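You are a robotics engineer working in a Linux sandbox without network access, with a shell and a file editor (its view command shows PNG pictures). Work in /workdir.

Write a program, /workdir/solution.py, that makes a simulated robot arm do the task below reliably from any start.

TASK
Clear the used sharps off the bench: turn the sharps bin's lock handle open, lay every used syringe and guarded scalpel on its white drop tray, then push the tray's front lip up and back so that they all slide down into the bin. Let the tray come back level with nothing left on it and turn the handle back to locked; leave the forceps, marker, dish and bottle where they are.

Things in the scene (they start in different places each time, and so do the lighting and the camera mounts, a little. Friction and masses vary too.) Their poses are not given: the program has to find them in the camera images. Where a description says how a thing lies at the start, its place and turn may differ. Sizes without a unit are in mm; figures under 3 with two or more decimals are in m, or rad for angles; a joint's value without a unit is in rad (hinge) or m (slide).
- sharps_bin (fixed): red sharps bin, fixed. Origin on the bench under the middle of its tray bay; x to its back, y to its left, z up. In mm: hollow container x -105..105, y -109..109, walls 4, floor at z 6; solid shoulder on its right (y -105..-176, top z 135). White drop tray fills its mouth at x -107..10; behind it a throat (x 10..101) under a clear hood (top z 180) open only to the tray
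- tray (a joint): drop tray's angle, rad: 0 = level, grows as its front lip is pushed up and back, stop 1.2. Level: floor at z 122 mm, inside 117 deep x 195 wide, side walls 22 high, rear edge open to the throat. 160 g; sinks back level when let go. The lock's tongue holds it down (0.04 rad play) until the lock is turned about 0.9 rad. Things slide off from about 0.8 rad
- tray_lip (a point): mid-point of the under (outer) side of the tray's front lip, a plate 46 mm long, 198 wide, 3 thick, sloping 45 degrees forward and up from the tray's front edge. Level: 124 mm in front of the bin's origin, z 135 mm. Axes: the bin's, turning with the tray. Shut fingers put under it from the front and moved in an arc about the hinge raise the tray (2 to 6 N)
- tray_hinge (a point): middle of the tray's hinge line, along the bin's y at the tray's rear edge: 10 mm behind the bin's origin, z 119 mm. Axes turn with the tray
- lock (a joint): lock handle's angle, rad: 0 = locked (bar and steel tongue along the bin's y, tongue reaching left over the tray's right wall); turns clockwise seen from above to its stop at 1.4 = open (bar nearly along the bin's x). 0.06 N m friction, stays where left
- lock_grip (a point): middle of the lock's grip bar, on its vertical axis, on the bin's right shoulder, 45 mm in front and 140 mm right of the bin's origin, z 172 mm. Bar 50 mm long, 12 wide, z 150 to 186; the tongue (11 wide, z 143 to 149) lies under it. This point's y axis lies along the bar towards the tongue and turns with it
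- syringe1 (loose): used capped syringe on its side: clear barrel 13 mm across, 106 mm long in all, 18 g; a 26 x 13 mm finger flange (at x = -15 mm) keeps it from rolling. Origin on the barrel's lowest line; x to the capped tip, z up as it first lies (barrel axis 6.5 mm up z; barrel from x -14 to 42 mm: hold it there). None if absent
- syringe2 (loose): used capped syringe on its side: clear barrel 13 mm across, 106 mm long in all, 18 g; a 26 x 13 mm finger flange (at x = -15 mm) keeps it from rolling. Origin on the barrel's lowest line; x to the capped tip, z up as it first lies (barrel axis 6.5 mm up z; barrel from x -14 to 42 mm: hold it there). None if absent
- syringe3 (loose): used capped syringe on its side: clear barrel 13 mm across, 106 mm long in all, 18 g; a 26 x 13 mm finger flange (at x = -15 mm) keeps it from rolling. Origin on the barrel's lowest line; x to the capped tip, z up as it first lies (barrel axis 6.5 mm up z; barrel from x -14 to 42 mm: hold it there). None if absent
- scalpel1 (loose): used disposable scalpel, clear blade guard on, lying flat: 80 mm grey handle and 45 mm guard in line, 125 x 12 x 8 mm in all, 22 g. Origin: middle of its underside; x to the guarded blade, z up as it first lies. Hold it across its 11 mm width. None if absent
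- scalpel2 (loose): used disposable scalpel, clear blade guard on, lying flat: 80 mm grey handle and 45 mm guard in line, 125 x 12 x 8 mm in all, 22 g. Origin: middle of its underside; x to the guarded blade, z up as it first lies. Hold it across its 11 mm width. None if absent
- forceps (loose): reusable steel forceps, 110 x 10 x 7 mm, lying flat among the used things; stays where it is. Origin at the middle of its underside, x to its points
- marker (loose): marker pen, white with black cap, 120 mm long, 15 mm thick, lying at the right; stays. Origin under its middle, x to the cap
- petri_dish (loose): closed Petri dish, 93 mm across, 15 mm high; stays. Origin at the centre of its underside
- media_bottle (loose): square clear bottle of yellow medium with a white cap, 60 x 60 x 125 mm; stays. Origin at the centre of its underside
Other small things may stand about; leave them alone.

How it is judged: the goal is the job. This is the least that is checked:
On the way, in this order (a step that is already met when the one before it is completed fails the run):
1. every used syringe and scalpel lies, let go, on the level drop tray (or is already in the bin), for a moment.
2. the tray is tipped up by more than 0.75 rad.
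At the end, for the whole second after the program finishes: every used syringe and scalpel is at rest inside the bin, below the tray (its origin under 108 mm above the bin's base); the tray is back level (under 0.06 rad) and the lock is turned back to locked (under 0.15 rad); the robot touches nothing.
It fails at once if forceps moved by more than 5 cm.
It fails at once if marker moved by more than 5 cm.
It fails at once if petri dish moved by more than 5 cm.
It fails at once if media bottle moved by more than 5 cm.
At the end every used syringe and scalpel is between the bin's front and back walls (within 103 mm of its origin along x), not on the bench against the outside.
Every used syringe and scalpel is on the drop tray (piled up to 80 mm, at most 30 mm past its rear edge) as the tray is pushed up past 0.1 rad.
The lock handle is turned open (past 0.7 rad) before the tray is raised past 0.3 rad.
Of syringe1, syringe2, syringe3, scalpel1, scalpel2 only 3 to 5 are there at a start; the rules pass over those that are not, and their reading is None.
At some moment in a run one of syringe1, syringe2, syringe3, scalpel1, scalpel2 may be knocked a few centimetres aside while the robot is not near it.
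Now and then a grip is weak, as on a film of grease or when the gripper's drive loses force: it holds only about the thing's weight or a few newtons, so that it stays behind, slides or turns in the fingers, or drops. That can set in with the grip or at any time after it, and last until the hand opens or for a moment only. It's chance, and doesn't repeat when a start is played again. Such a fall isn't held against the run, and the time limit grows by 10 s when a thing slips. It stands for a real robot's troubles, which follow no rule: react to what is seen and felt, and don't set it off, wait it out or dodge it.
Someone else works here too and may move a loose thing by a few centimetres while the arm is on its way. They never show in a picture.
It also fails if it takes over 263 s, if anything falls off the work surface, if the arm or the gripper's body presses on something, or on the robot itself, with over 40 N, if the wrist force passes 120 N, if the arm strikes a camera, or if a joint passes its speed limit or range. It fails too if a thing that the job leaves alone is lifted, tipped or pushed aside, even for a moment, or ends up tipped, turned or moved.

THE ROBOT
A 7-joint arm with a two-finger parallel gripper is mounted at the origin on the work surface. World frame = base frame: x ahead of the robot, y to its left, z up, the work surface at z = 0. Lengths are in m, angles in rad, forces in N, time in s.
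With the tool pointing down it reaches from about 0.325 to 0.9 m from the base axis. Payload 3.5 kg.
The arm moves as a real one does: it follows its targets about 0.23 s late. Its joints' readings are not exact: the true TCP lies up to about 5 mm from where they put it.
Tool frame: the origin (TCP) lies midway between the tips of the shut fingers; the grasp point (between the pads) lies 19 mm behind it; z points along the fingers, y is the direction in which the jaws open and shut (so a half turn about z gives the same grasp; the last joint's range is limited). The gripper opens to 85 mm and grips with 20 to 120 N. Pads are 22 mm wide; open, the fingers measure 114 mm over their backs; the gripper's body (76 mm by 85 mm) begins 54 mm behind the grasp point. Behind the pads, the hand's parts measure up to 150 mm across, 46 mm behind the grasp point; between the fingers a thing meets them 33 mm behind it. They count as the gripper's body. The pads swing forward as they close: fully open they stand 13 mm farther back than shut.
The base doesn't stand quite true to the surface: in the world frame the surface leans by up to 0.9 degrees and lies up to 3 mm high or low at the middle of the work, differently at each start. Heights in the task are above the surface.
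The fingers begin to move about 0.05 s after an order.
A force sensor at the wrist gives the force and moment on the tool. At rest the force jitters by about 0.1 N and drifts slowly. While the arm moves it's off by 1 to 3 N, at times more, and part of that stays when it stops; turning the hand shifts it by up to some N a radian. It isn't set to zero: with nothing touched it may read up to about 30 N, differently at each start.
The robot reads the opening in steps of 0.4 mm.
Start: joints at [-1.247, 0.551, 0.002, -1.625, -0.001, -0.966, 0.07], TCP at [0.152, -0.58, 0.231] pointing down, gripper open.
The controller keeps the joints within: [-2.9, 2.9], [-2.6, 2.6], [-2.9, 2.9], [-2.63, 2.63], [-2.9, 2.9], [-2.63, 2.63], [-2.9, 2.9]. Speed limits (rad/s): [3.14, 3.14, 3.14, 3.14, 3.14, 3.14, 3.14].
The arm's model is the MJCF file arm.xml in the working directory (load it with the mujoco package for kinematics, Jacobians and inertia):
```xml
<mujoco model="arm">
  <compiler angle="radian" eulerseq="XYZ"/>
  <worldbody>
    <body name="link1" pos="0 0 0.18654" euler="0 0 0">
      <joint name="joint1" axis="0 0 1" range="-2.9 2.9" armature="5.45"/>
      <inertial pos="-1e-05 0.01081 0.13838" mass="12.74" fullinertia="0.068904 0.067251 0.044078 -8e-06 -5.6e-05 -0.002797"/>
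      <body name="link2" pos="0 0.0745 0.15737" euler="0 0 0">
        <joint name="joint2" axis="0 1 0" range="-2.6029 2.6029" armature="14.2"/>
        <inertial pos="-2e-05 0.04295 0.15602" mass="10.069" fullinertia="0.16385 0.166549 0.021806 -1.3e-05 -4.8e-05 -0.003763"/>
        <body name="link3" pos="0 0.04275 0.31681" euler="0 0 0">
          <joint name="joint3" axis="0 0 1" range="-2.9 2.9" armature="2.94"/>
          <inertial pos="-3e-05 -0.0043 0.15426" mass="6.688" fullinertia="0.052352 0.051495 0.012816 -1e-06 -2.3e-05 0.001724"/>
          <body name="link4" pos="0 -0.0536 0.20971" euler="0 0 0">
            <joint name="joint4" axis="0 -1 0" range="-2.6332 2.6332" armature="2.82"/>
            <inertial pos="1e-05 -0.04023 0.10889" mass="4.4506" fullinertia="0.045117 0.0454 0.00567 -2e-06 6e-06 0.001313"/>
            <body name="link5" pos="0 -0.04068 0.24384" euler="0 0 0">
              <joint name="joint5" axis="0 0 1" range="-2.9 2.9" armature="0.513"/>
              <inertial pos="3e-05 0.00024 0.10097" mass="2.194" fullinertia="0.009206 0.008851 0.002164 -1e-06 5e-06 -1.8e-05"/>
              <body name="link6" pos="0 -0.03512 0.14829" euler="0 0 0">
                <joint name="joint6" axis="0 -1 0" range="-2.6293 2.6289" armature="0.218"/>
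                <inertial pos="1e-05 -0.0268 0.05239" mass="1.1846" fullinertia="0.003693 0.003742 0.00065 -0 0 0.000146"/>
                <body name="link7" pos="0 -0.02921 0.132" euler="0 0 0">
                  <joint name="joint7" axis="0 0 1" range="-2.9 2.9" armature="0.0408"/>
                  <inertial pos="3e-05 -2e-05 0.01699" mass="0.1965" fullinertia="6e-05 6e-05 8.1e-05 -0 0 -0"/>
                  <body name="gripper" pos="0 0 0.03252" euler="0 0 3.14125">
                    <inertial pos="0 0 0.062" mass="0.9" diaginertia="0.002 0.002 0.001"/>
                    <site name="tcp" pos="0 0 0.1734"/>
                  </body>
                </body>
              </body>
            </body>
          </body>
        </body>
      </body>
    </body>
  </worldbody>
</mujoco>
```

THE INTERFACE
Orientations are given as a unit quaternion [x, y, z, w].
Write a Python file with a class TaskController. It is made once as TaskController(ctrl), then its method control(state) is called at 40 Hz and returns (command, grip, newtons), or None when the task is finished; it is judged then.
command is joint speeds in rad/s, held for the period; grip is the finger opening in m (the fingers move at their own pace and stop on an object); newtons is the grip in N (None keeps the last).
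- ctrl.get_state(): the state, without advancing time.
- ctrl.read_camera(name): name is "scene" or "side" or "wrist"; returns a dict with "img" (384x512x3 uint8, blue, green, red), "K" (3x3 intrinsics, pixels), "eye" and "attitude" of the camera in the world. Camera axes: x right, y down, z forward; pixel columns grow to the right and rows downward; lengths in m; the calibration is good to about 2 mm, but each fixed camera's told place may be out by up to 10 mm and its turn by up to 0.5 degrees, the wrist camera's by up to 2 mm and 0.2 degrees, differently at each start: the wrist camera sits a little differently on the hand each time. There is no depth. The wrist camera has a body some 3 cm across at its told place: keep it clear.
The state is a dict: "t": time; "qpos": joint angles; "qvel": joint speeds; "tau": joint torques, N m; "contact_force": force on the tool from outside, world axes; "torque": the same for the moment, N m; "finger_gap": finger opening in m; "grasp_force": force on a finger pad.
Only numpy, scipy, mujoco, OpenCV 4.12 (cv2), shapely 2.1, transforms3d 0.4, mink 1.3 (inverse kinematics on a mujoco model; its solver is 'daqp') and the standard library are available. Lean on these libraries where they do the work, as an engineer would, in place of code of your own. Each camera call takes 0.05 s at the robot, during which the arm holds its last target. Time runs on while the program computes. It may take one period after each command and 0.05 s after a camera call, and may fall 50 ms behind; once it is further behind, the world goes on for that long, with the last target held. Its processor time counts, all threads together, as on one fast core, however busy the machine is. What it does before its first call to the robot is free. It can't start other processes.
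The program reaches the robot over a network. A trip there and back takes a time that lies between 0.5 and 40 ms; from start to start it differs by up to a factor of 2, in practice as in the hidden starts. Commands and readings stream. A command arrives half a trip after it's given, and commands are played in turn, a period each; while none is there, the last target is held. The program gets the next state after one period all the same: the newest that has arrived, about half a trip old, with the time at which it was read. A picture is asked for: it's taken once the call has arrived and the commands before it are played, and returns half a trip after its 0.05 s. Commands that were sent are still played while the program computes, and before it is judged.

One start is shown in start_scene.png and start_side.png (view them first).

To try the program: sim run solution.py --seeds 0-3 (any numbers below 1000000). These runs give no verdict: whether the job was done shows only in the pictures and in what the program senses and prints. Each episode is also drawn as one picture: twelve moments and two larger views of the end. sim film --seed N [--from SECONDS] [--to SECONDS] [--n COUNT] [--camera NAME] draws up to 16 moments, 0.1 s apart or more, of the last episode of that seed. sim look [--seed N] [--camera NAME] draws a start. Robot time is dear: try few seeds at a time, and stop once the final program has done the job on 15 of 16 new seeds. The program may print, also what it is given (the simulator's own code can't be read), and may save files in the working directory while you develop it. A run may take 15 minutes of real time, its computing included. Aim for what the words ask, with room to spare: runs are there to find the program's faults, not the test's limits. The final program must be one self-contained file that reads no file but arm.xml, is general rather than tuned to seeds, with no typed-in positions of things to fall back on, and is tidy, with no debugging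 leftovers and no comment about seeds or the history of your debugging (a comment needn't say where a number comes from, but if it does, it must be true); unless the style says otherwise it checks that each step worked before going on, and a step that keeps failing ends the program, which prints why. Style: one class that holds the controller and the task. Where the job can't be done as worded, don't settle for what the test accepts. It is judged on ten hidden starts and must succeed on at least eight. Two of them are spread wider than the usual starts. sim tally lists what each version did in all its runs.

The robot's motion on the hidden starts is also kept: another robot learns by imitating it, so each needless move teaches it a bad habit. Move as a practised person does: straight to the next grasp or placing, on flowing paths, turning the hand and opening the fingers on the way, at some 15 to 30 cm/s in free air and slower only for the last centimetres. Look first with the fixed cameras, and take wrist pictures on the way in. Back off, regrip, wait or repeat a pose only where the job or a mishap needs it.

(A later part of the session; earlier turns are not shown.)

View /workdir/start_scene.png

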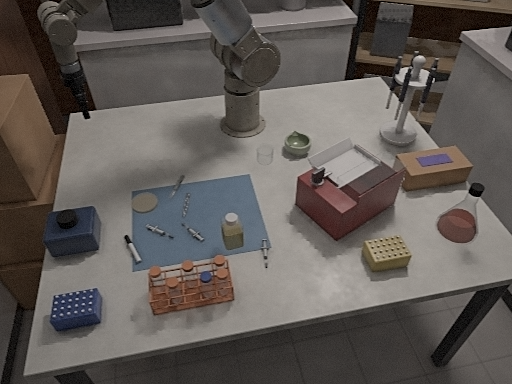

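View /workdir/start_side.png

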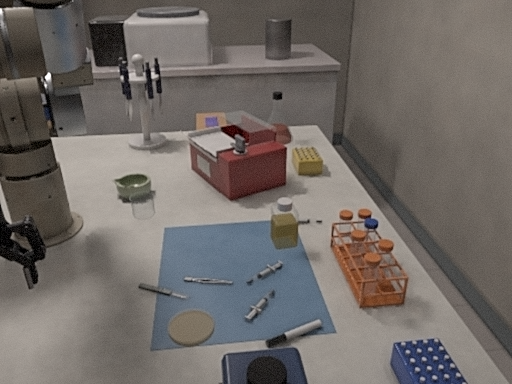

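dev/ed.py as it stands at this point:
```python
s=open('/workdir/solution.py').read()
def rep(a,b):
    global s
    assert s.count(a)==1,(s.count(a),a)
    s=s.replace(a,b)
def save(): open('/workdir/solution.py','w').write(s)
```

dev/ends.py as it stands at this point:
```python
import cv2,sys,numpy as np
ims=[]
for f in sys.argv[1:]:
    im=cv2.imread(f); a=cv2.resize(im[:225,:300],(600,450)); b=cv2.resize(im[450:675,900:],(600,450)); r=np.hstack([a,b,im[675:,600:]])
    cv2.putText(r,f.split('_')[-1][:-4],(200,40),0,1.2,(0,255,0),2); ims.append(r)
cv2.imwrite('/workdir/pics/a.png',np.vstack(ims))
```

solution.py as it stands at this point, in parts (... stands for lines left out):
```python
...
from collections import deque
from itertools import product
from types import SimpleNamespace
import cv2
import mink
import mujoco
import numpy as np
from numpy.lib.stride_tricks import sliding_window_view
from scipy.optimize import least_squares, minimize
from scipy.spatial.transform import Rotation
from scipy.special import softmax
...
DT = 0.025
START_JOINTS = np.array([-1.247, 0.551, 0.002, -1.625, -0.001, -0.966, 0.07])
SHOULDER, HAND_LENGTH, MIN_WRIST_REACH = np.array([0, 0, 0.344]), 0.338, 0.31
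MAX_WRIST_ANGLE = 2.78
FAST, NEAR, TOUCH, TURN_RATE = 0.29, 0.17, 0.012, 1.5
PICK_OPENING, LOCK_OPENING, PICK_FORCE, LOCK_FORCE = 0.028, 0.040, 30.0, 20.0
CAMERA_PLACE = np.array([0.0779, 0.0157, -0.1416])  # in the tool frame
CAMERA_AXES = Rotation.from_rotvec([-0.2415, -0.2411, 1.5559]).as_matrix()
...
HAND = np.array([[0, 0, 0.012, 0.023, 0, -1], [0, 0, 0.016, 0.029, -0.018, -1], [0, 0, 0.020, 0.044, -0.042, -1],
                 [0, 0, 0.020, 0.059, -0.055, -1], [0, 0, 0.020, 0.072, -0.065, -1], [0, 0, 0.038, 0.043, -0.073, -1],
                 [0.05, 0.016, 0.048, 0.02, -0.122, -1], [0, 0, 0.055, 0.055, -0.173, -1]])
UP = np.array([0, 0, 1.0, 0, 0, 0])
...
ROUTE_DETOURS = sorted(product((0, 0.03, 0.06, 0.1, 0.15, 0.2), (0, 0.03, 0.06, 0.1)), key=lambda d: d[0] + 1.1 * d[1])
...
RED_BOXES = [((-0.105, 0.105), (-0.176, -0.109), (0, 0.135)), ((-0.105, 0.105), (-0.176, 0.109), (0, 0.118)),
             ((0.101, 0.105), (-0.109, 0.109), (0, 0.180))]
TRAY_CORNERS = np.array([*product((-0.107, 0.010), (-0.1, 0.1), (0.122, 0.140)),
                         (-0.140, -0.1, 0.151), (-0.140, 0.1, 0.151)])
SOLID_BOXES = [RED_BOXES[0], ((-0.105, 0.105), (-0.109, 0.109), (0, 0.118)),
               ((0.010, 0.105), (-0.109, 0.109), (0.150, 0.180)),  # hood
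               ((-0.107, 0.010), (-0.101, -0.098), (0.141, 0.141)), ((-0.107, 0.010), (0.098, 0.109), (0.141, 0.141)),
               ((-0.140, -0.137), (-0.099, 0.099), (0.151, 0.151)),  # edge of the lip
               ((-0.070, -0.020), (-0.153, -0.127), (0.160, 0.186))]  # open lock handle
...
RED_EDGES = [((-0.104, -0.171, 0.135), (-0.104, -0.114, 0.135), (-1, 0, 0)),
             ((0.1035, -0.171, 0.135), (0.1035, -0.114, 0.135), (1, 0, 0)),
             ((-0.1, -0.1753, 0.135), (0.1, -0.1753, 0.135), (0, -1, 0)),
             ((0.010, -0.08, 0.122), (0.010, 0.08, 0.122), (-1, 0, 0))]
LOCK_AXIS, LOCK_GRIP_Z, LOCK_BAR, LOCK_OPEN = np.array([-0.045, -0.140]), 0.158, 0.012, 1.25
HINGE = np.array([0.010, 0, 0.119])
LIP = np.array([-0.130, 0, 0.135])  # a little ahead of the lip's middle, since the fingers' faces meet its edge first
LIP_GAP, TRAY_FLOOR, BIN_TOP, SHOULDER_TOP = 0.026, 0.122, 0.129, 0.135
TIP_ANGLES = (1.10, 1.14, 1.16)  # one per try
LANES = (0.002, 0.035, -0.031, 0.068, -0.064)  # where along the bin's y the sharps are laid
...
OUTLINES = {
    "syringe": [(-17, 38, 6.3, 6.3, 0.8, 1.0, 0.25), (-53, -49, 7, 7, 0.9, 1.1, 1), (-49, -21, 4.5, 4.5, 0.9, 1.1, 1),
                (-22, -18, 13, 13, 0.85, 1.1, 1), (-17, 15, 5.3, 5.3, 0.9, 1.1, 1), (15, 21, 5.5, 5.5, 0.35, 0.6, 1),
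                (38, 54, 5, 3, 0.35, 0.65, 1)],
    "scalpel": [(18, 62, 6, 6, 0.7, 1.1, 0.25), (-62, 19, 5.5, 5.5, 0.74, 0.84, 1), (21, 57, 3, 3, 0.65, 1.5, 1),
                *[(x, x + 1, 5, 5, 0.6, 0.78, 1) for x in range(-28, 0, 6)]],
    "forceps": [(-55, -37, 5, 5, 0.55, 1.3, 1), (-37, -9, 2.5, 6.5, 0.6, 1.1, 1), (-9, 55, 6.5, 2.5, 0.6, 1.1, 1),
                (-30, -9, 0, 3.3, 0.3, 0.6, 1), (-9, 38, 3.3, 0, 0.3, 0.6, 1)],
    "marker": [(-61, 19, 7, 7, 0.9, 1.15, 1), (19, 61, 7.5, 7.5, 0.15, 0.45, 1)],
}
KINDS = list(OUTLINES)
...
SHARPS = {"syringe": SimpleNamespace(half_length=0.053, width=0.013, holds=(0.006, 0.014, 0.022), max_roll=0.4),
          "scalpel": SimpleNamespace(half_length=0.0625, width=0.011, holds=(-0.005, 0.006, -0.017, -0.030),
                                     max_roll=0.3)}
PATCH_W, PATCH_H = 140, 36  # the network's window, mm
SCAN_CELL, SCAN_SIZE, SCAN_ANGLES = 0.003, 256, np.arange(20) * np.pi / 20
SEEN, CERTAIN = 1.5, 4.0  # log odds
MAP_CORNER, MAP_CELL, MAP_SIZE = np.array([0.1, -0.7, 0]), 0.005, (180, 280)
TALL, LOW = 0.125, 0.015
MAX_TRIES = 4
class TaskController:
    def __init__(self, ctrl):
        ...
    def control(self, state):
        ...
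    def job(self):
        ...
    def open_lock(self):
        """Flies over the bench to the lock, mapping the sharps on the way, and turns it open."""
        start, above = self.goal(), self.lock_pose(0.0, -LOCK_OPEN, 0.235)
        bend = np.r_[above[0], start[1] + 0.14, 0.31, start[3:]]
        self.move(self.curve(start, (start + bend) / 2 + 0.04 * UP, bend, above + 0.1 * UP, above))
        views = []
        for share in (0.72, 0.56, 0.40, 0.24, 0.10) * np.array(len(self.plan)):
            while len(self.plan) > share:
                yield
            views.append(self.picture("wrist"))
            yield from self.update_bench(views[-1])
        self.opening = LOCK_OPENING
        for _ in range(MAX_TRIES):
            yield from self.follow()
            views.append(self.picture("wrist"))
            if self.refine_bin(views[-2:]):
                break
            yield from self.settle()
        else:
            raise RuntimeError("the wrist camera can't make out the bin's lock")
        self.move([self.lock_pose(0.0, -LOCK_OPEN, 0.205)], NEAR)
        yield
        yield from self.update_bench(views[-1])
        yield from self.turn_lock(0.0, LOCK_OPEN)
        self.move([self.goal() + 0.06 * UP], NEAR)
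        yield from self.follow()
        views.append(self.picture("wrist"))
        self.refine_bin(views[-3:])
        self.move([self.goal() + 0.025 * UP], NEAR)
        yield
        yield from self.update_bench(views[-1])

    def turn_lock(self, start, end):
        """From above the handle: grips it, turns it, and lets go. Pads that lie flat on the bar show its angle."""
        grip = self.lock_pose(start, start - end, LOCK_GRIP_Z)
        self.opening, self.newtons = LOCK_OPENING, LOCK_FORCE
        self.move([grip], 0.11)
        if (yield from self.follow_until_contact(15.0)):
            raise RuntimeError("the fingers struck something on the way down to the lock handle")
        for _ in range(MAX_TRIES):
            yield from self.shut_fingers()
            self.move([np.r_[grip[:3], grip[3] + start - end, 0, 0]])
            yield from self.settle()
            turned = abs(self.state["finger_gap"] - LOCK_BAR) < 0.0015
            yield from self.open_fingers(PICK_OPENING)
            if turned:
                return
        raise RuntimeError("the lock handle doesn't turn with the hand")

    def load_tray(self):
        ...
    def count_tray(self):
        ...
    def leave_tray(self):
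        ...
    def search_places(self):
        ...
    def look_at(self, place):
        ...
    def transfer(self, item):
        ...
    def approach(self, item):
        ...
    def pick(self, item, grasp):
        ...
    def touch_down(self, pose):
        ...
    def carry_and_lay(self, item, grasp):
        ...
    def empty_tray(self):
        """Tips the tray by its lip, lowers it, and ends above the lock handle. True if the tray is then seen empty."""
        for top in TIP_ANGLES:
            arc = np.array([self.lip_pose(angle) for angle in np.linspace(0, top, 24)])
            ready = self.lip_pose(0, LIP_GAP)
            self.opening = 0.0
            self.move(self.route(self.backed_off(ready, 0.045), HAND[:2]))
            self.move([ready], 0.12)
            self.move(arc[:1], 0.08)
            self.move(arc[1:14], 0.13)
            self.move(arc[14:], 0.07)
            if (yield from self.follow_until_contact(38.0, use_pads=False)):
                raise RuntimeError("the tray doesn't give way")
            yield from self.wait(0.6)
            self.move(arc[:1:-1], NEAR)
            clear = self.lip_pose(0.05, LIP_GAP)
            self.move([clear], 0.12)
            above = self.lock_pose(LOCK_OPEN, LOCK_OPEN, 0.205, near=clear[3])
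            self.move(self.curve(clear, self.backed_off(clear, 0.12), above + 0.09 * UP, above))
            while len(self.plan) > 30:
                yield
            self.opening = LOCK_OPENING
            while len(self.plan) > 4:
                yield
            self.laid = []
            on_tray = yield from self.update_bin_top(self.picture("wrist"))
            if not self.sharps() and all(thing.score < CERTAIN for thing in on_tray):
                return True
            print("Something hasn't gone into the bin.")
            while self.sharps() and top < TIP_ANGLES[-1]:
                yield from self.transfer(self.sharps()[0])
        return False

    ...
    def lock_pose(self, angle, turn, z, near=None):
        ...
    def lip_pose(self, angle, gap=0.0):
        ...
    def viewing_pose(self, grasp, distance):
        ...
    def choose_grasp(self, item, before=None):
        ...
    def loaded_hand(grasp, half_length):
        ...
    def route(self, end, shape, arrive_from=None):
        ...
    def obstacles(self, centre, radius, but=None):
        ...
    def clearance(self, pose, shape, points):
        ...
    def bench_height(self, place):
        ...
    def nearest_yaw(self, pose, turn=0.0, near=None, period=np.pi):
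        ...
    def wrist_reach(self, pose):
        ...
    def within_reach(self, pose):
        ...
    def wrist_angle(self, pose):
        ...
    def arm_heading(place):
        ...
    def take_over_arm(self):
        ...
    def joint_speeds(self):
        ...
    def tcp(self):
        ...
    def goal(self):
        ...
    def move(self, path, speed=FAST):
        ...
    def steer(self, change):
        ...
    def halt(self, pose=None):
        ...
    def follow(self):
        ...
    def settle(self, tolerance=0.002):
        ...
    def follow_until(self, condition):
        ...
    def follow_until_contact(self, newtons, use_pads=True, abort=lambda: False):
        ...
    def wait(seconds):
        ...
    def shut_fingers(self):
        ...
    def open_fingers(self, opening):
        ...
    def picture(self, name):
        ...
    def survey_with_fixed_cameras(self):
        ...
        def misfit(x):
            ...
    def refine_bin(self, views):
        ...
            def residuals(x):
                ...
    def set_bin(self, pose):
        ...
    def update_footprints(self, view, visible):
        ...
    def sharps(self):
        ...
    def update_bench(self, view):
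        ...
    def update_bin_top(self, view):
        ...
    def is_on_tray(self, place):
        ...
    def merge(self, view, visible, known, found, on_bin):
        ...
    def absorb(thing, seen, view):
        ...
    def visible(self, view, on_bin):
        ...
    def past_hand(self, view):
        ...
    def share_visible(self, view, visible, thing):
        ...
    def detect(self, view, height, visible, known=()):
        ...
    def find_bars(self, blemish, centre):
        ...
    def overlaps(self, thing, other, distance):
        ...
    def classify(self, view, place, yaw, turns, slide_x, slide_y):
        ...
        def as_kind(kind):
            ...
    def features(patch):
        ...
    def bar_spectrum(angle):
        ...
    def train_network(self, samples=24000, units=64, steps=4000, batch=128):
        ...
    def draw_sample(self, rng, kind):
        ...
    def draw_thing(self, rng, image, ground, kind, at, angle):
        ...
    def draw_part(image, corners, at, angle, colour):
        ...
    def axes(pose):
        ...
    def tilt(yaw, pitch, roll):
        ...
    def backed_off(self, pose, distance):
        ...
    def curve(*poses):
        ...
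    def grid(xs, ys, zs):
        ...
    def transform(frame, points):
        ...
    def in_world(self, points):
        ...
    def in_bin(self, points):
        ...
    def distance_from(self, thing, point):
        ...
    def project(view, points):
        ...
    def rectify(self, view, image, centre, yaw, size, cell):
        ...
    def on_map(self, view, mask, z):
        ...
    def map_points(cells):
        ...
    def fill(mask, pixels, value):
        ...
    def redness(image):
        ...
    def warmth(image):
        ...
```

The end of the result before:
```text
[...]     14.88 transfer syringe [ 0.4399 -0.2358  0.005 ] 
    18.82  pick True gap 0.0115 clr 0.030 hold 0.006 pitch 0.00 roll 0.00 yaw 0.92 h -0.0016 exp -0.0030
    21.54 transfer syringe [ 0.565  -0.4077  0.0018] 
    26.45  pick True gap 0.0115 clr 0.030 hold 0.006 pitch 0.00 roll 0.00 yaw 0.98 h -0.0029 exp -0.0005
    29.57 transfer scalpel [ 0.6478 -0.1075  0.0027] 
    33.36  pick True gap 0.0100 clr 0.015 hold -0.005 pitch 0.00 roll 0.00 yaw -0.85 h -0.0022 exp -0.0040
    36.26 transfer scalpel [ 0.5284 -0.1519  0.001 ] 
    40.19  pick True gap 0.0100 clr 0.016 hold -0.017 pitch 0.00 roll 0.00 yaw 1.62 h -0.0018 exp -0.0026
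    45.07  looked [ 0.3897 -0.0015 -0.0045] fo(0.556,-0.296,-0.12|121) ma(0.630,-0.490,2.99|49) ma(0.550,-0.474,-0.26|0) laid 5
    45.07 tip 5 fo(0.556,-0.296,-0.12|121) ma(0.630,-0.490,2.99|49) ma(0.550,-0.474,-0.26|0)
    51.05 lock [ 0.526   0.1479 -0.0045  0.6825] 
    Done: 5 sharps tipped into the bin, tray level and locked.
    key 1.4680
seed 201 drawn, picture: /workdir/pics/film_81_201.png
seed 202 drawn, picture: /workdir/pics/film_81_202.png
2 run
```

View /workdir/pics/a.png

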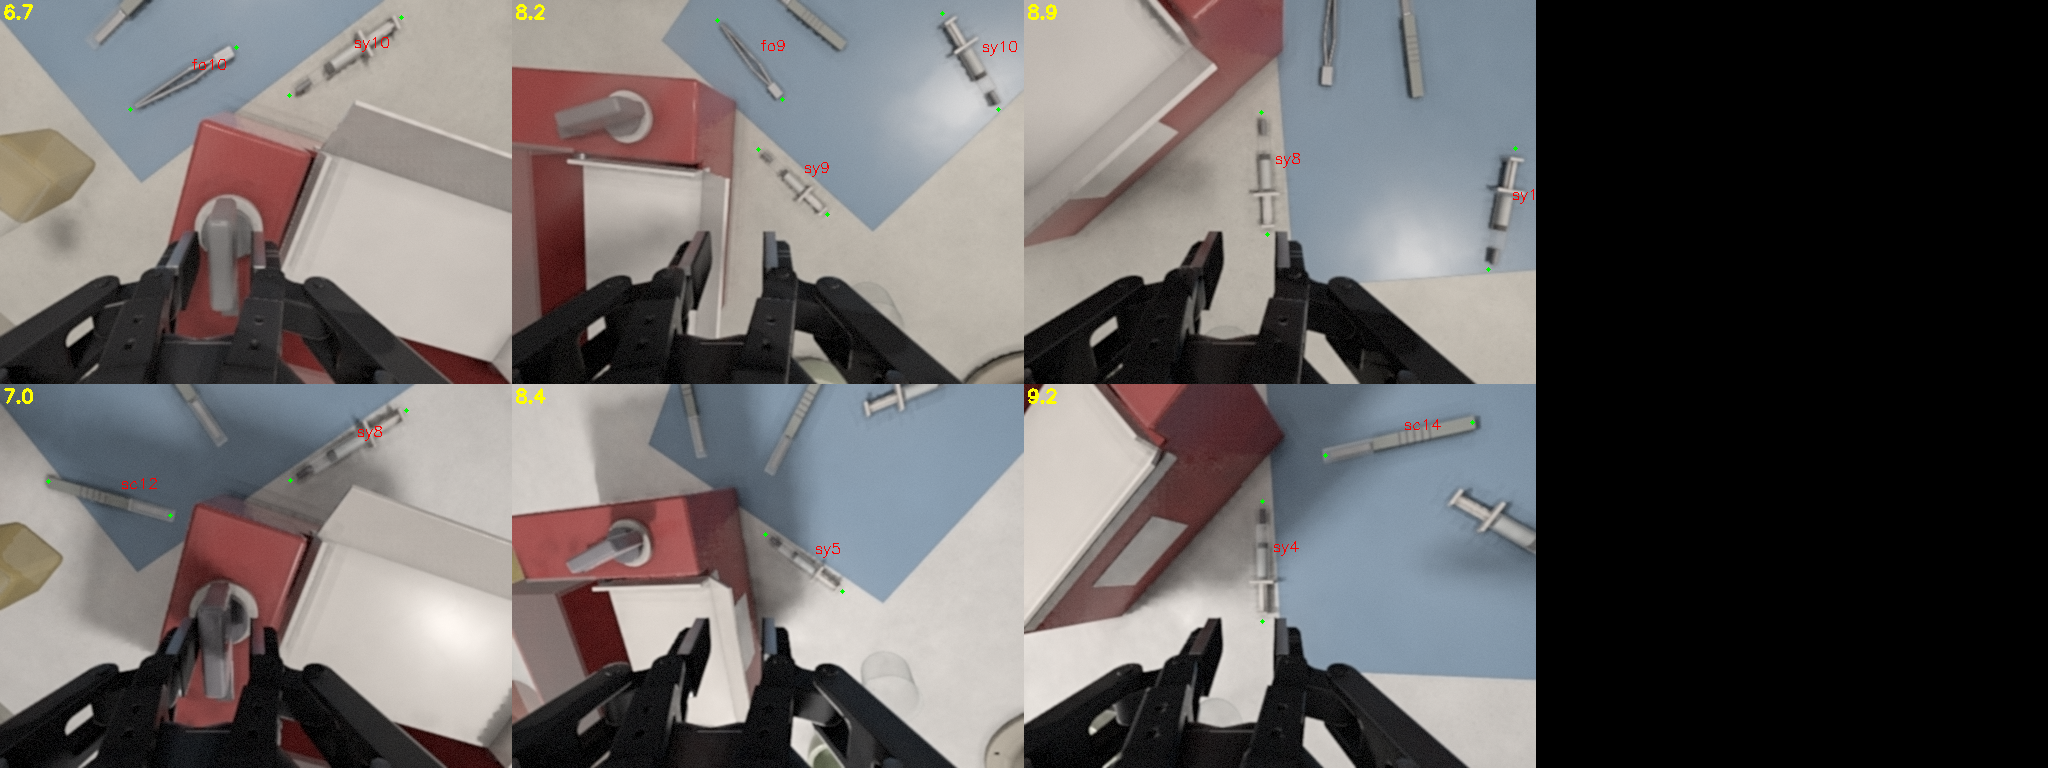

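```bash
cd /workdir/dev; python - <<'E'
from ed import *
rep('''            while self.sharps() and top < TIP_ANGLES[-1]:
                yield from self.transfer(self.sharps()[0])
''','''            for _ in range(MAX_TRIES):
                if self.sharps() and top < TIP_ANGLES[-1]:
                    yield from self.transfer(self.sharps()[0])
''')
save()
E
cd ..; awk 'length>120' solution.py; md5sum solution.py; sim run solution.py --seeds 300-307
```

```text
81126538ee128f32fc29990823317ea6  solution.py
seed 300: ran (57.88 s)
  peaks (forces smoothed over 0.04 s; joint_speed as a share of its limit): {'wrist_N': 27.28, 'joint_speed': 0.48}; upsets: ['syringe1 was moved 15 mm at 17.1 s']
  printed:
    Done: 5 sharps tipped into the bin, tray level and locked.
seed 301: ran (46.34 s)
  peaks (forces smoothed over 0.04 s; joint_speed as a share of its limit): {'wrist_N': 19.53, 'joint_speed': 0.63}; upsets: ['syringe1 was moved 23 mm at 4.0 s']
  printed:
    Done: 4 sharps tipped into the bin, tray level and locked.
seed 302: ran (55.84 s)
  peaks (forces smoothed over 0.04 s; joint_speed as a share of its limit): {'wrist_N': 23.59, 'joint_speed': 0.54}; upsets: ['syringe1 was moved 35 mm at 9.2 s']
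  printed:
    Done: 5 sharps tipped into the bin, tray level and locked.
seed 303: ran (48.07 s)
  peaks (forces smoothed over 0.04 s; joint_speed as a share of its limit): {'wrist_N': 20.34, 'joint_speed': 0.68}
  printed:
    Done: 4 sharps tipped into the bin, tray level and locked.
seed 304: ran (40.43 s)
  peaks (forces smoothed over 0.04 s; joint_speed as a share of its limit): {'wrist_N': 22.88, 'joint_speed': 0.48}
  printed:
    Done: 3 sharps tipped into the bin, tray level and locked.
seed 305: ran (58.57 s)
  peaks (forces smoothed over 0.04 s; joint_speed as a share of its limit): {'wrist_N': 19.67, 'joint_speed': 0.62}; upsets: ['syringe1 was moved 32 mm at 8.1 s', 'syringe2 knocked at 17.0 s']
  printed:
    Done: 5 sharps tipped into the bin, tray level and locked.
seed 306: ran (52.51 s)
  peaks (forces smoothed over 0.04 s; joint_speed as a share of its limit): {'wrist_N': 34.03, 'joint_speed': 0.63}; upsets: ['syringe2 was moved 31 mm at 3.6 s']
  printed:
    The syringe slipped out of the fingers; looking for it.
    Done: 4 sharps tipped into the bin, tray level and locked.
seed 307: ran (58.89 s)
  peaks (forces smoothed over 0.04 s; joint_speed as a share of its limit): {'wrist_N': 25.5, 'joint_speed': 0.5}
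  printed:
    Done: 5 sharps tipped into the bin, tray level and locked.
seed 300 drawn, picture: /workdir/pics/film_89_300.png
seed 301 drawn, picture: /workdir/pics/film_89_301.png
seed 302 drawn, picture: /workdir/pics/film_89_302.png
seed 303 drawn, picture: /workdir/pics/film_89_303.png
seed 304 drawn, picture: /workdir/pics/film_89_304.png
seed 305 drawn, picture: /workdir/pics/film_89_305.png
seed 306 drawn, picture: /workdir/pics/film_89_306.png
seed 307 drawn, picture: /workdir/pics/film_89_307.png
8 run
```

```bash
cd /workdir; cat > dev/ends.py <<'E'
import cv2,sys,numpy as np
ims=[]
for f in sys.argv[1:]:
    im=cv2.imread(f); r=np.hstack([cv2.resize(im[:225,:300],(600,450)),cv2.resize(im[450:675,900:],(600,450)),im[675:]])
    cv2.putText(r,f.split('_')[-1][:-4],(200,40),0,1.2,(0,255,0),2); ims.append(r)
cv2.imwrite('/workdir/pics/a.png',np.vstack(ims))
E
python dev/ends.py pics/film_89_30[0-3].png; cp pics/a.png pics/b.png; python dev/ends.py pics/film_89_30[4-7].png
```

View /workdir/pics/b.png

View /workdir/pics/a.png

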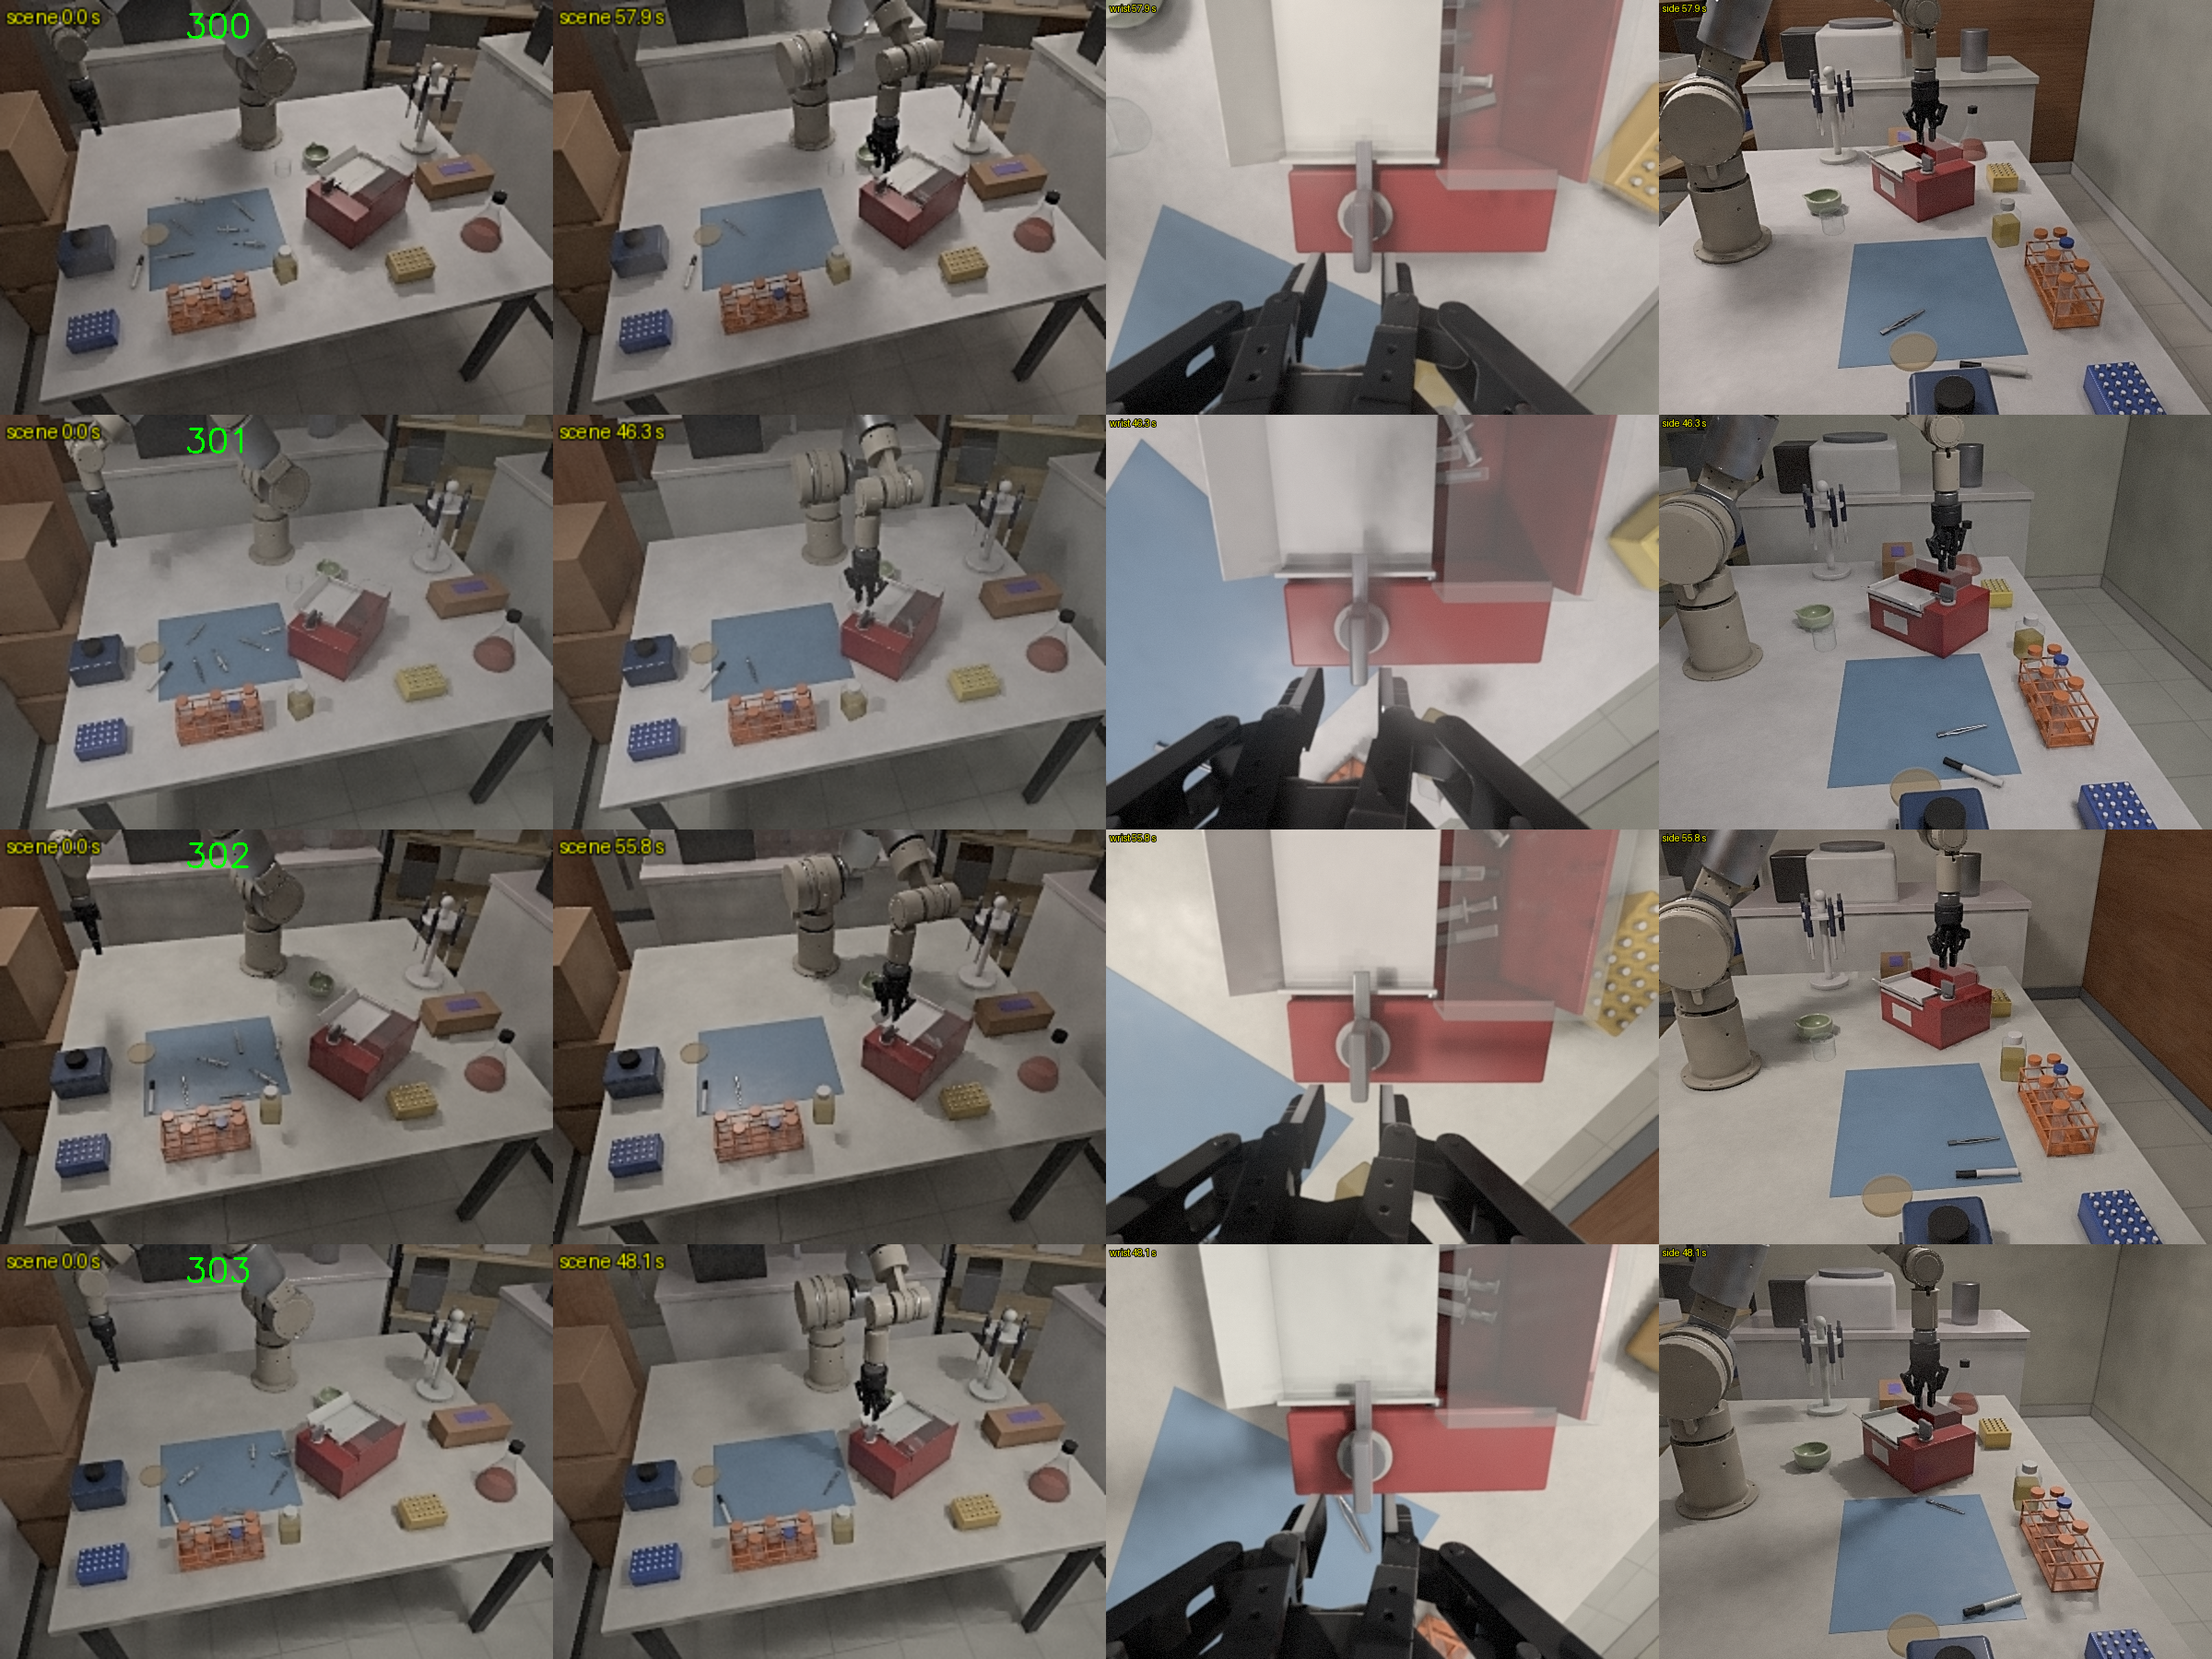

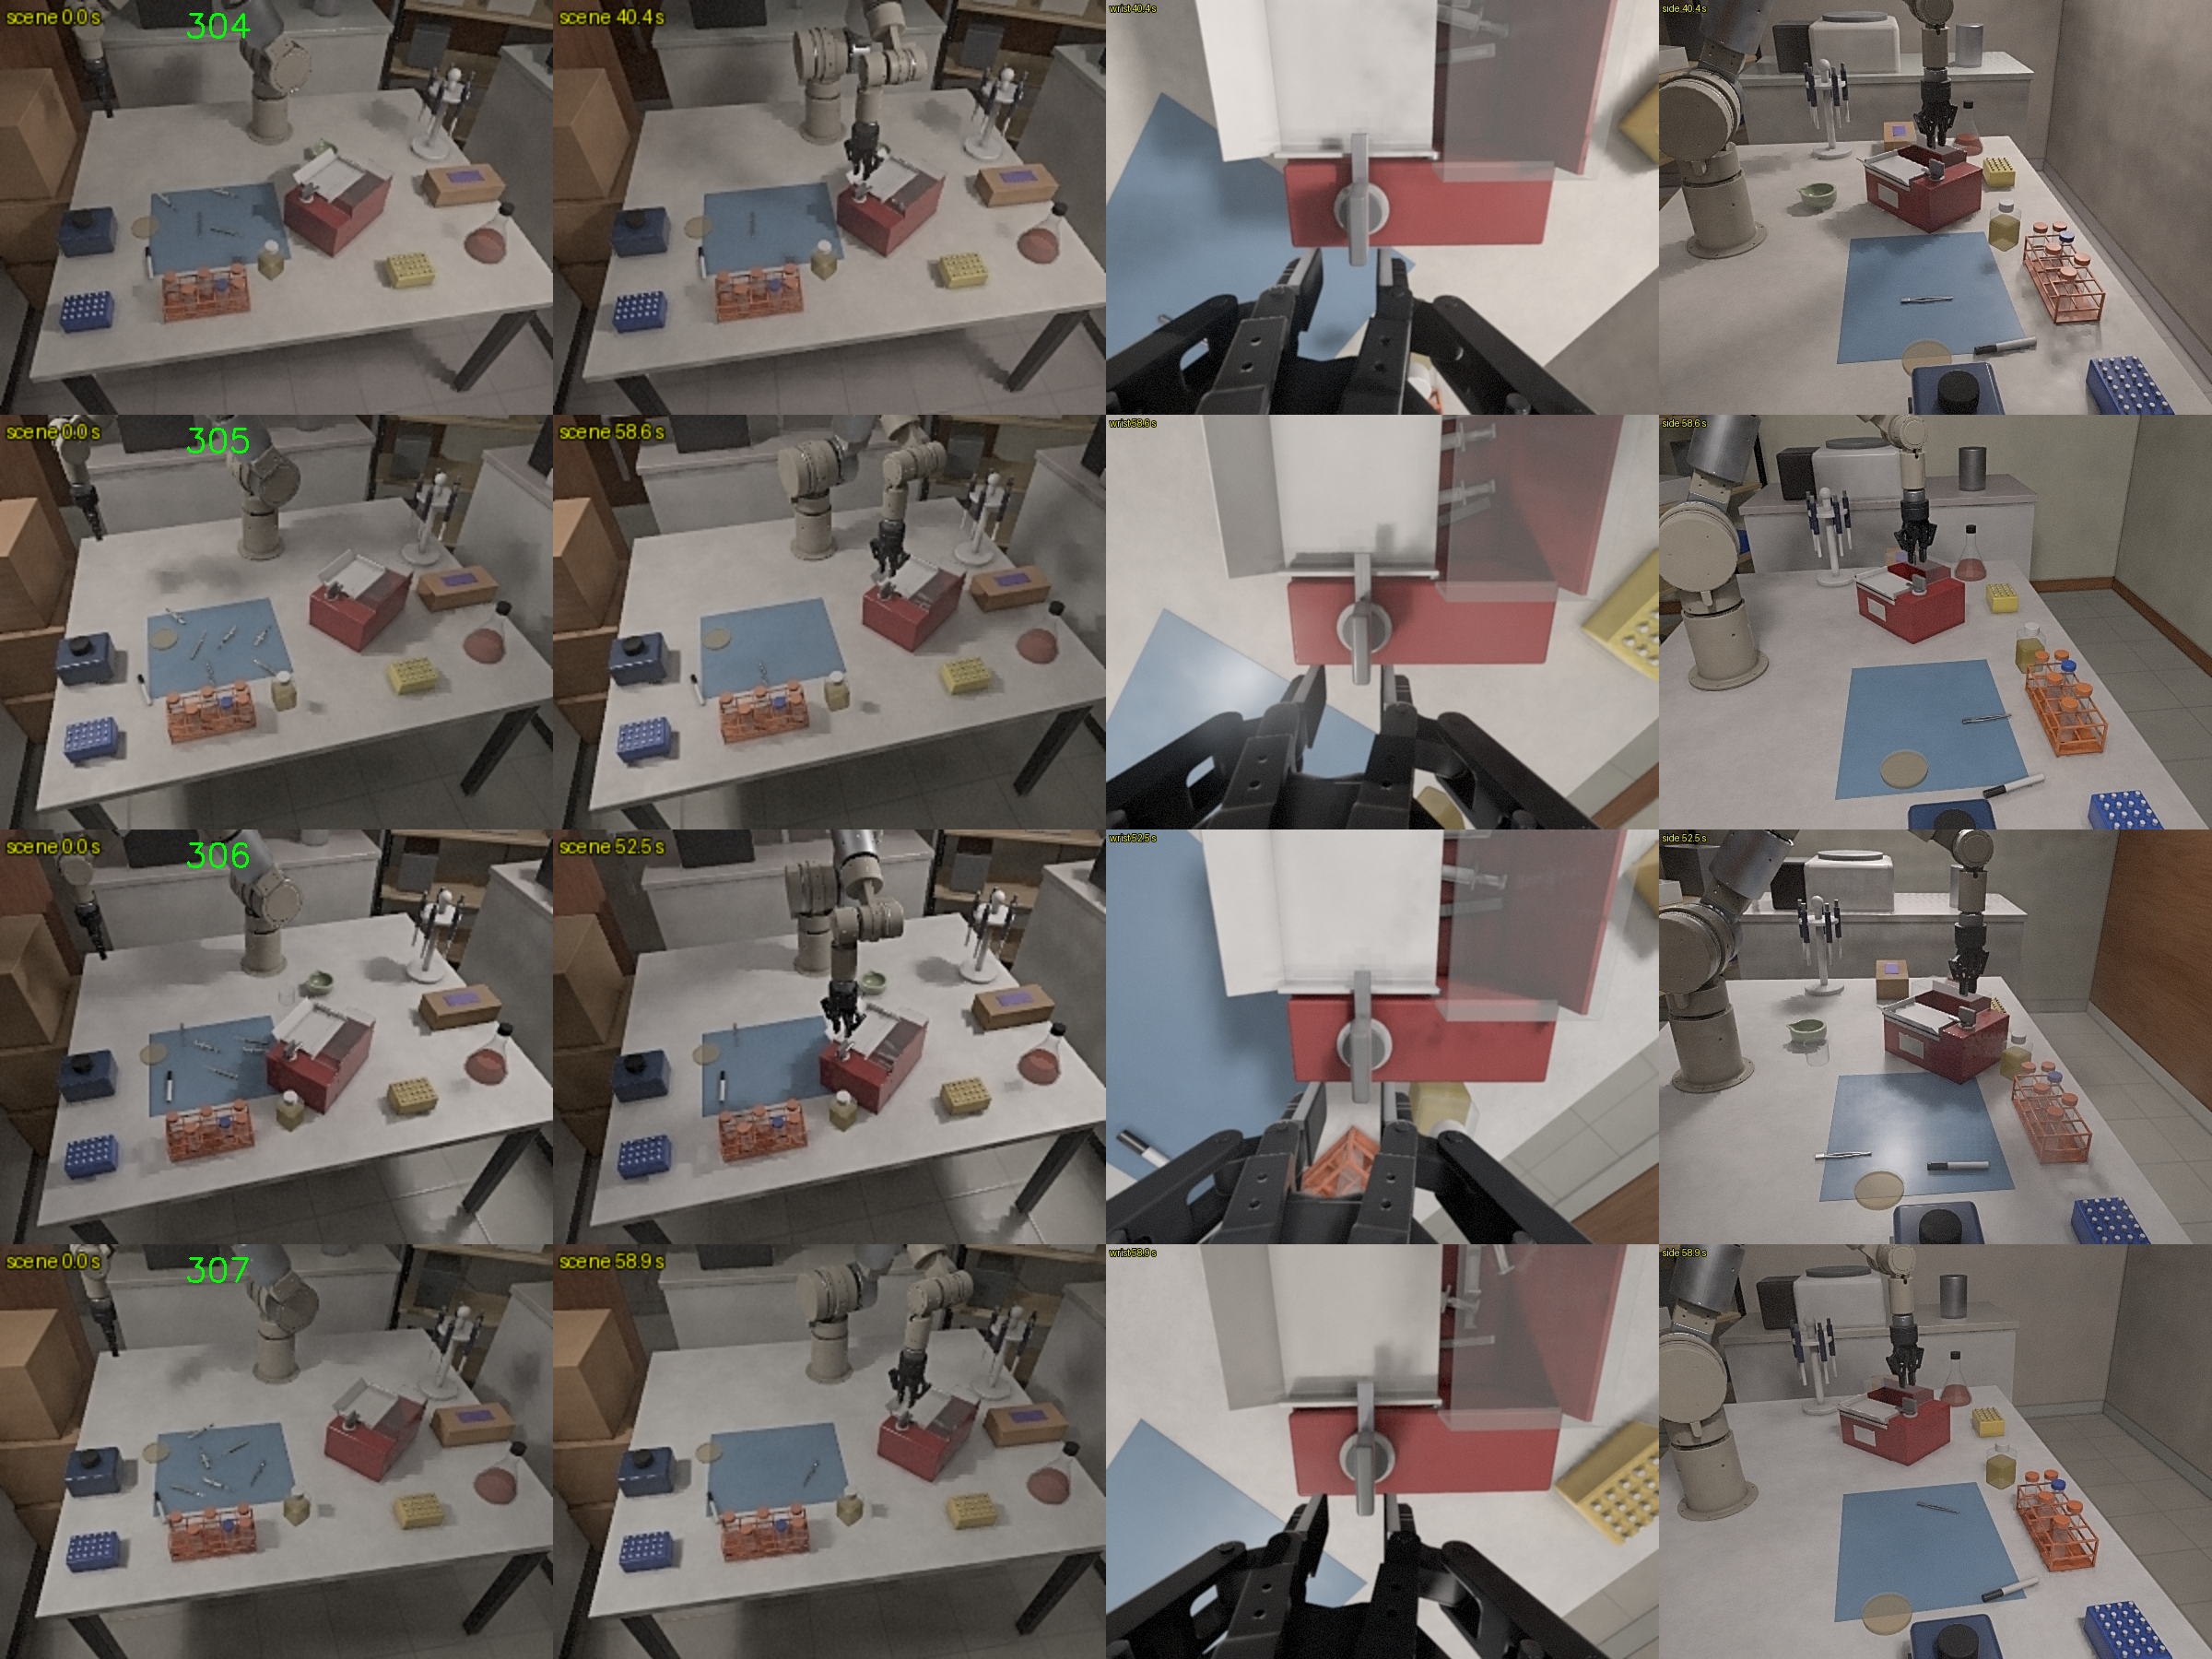

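```bash
cd /workdir; sim run solution.py --seeds 308-315; sim film --seed 306 --from 9 --to 27 --n 16 --camera wrist
```

```text
seed 308: ran (53.92 s)
  peaks (forces smoothed over 0.04 s; joint_speed as a share of its limit): {'wrist_N': 22.2, 'joint_speed': 0.62}; upsets: ['syringe1 was moved 21 mm at 4.3 s', 'syringe2 knocked at 45.9 s']
  printed:
    Done: 4 sharps tipped into the bin, tray level and locked.
seed 309: ran (48.95 s)
  peaks (forces smoothed over 0.04 s; joint_speed as a share of its limit): {'wrist_N': 28.28, 'joint_speed': 0.6}; upsets: ['syringe1 knocked at 40.9 s']
  printed:
    Done: 4 sharps tipped into the bin, tray level and locked.
seed 310: ran (54.69 s)
  peaks (forces smoothed over 0.04 s; joint_speed as a share of its limit): {'wrist_N': 20.52, 'joint_speed': 0.54}
  printed:
    Done: 5 sharps tipped into the bin, tray level and locked.
seed 311: ran (37.72 s)
  peaks (forces smoothed over 0.04 s; joint_speed as a share of its limit): {'wrist_N': 18.85, 'joint_speed': 0.48}; upsets: ['syringe2 knocked at 32.8 s']
  printed:
    Done: 3 sharps tipped into the bin, tray level and locked.
seed 312: ran (50.97 s)
  peaks (forces smoothed over 0.04 s; joint_speed as a share of its limit): {'wrist_N': 21.47, 'joint_speed': 0.48}; upsets: ['syringe1 was moved 31 mm at 8.5 s', 'syringe2 knocked at 19.4 s']
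  printed:
    Done: 4 sharps tipped into the bin, tray level and locked.
seed 313: ran (56.51 s)
  peaks (forces smoothed over 0.04 s; joint_speed as a share of its limit): {'wrist_N': 21.26, 'joint_speed': 0.57}; upsets: ['syringe1 was moved 16 mm at 9.3 s', 'scalpel2 knocked at 49.4 s']
  printed:
    Done: 5 sharps tipped into the bin, tray level and locked.
seed 314: ran (54.76 s)
  peaks (forces smoothed over 0.04 s; joint_speed as a share of its limit): {'wrist_N': 24.81, 'joint_speed': 0.64}; upsets: ['syringe1 was moved 18 mm at 8.1 s', 'syringe3 knocked at 35.2 s']
  printed:
    Done: 5 sharps tipped into the bin, tray level and locked.
seed 315: ran (45.24 s)
  peaks (forces smoothed over 0.04 s; joint_speed as a share of its limit): {'wrist_N': 26.28, 'joint_speed': 0.59}
  printed:
    Done: 4 sharps tipped into the bin, tray level and locked.
seed 308 drawn, picture: /workdir/pics/film_97_308.png
seed 309 drawn, picture: /workdir/pics/film_97_309.png
seed 310 drawn, picture: /workdir/pics/film_97_310.png
seed 311 drawn, picture: /workdir/pics/film_97_311.png
seed 312 drawn, picture: /workdir/pics/film_97_312.png
seed 313 drawn, picture: /workdir/pics/film_97_313.png
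seed 314 drawn, picture: /workdir/pics/film_97_314.png
seed 315 drawn, picture: /workdir/pics/film_97_315.png
8 run
picture: /workdir/pics/part_5_306.png
```

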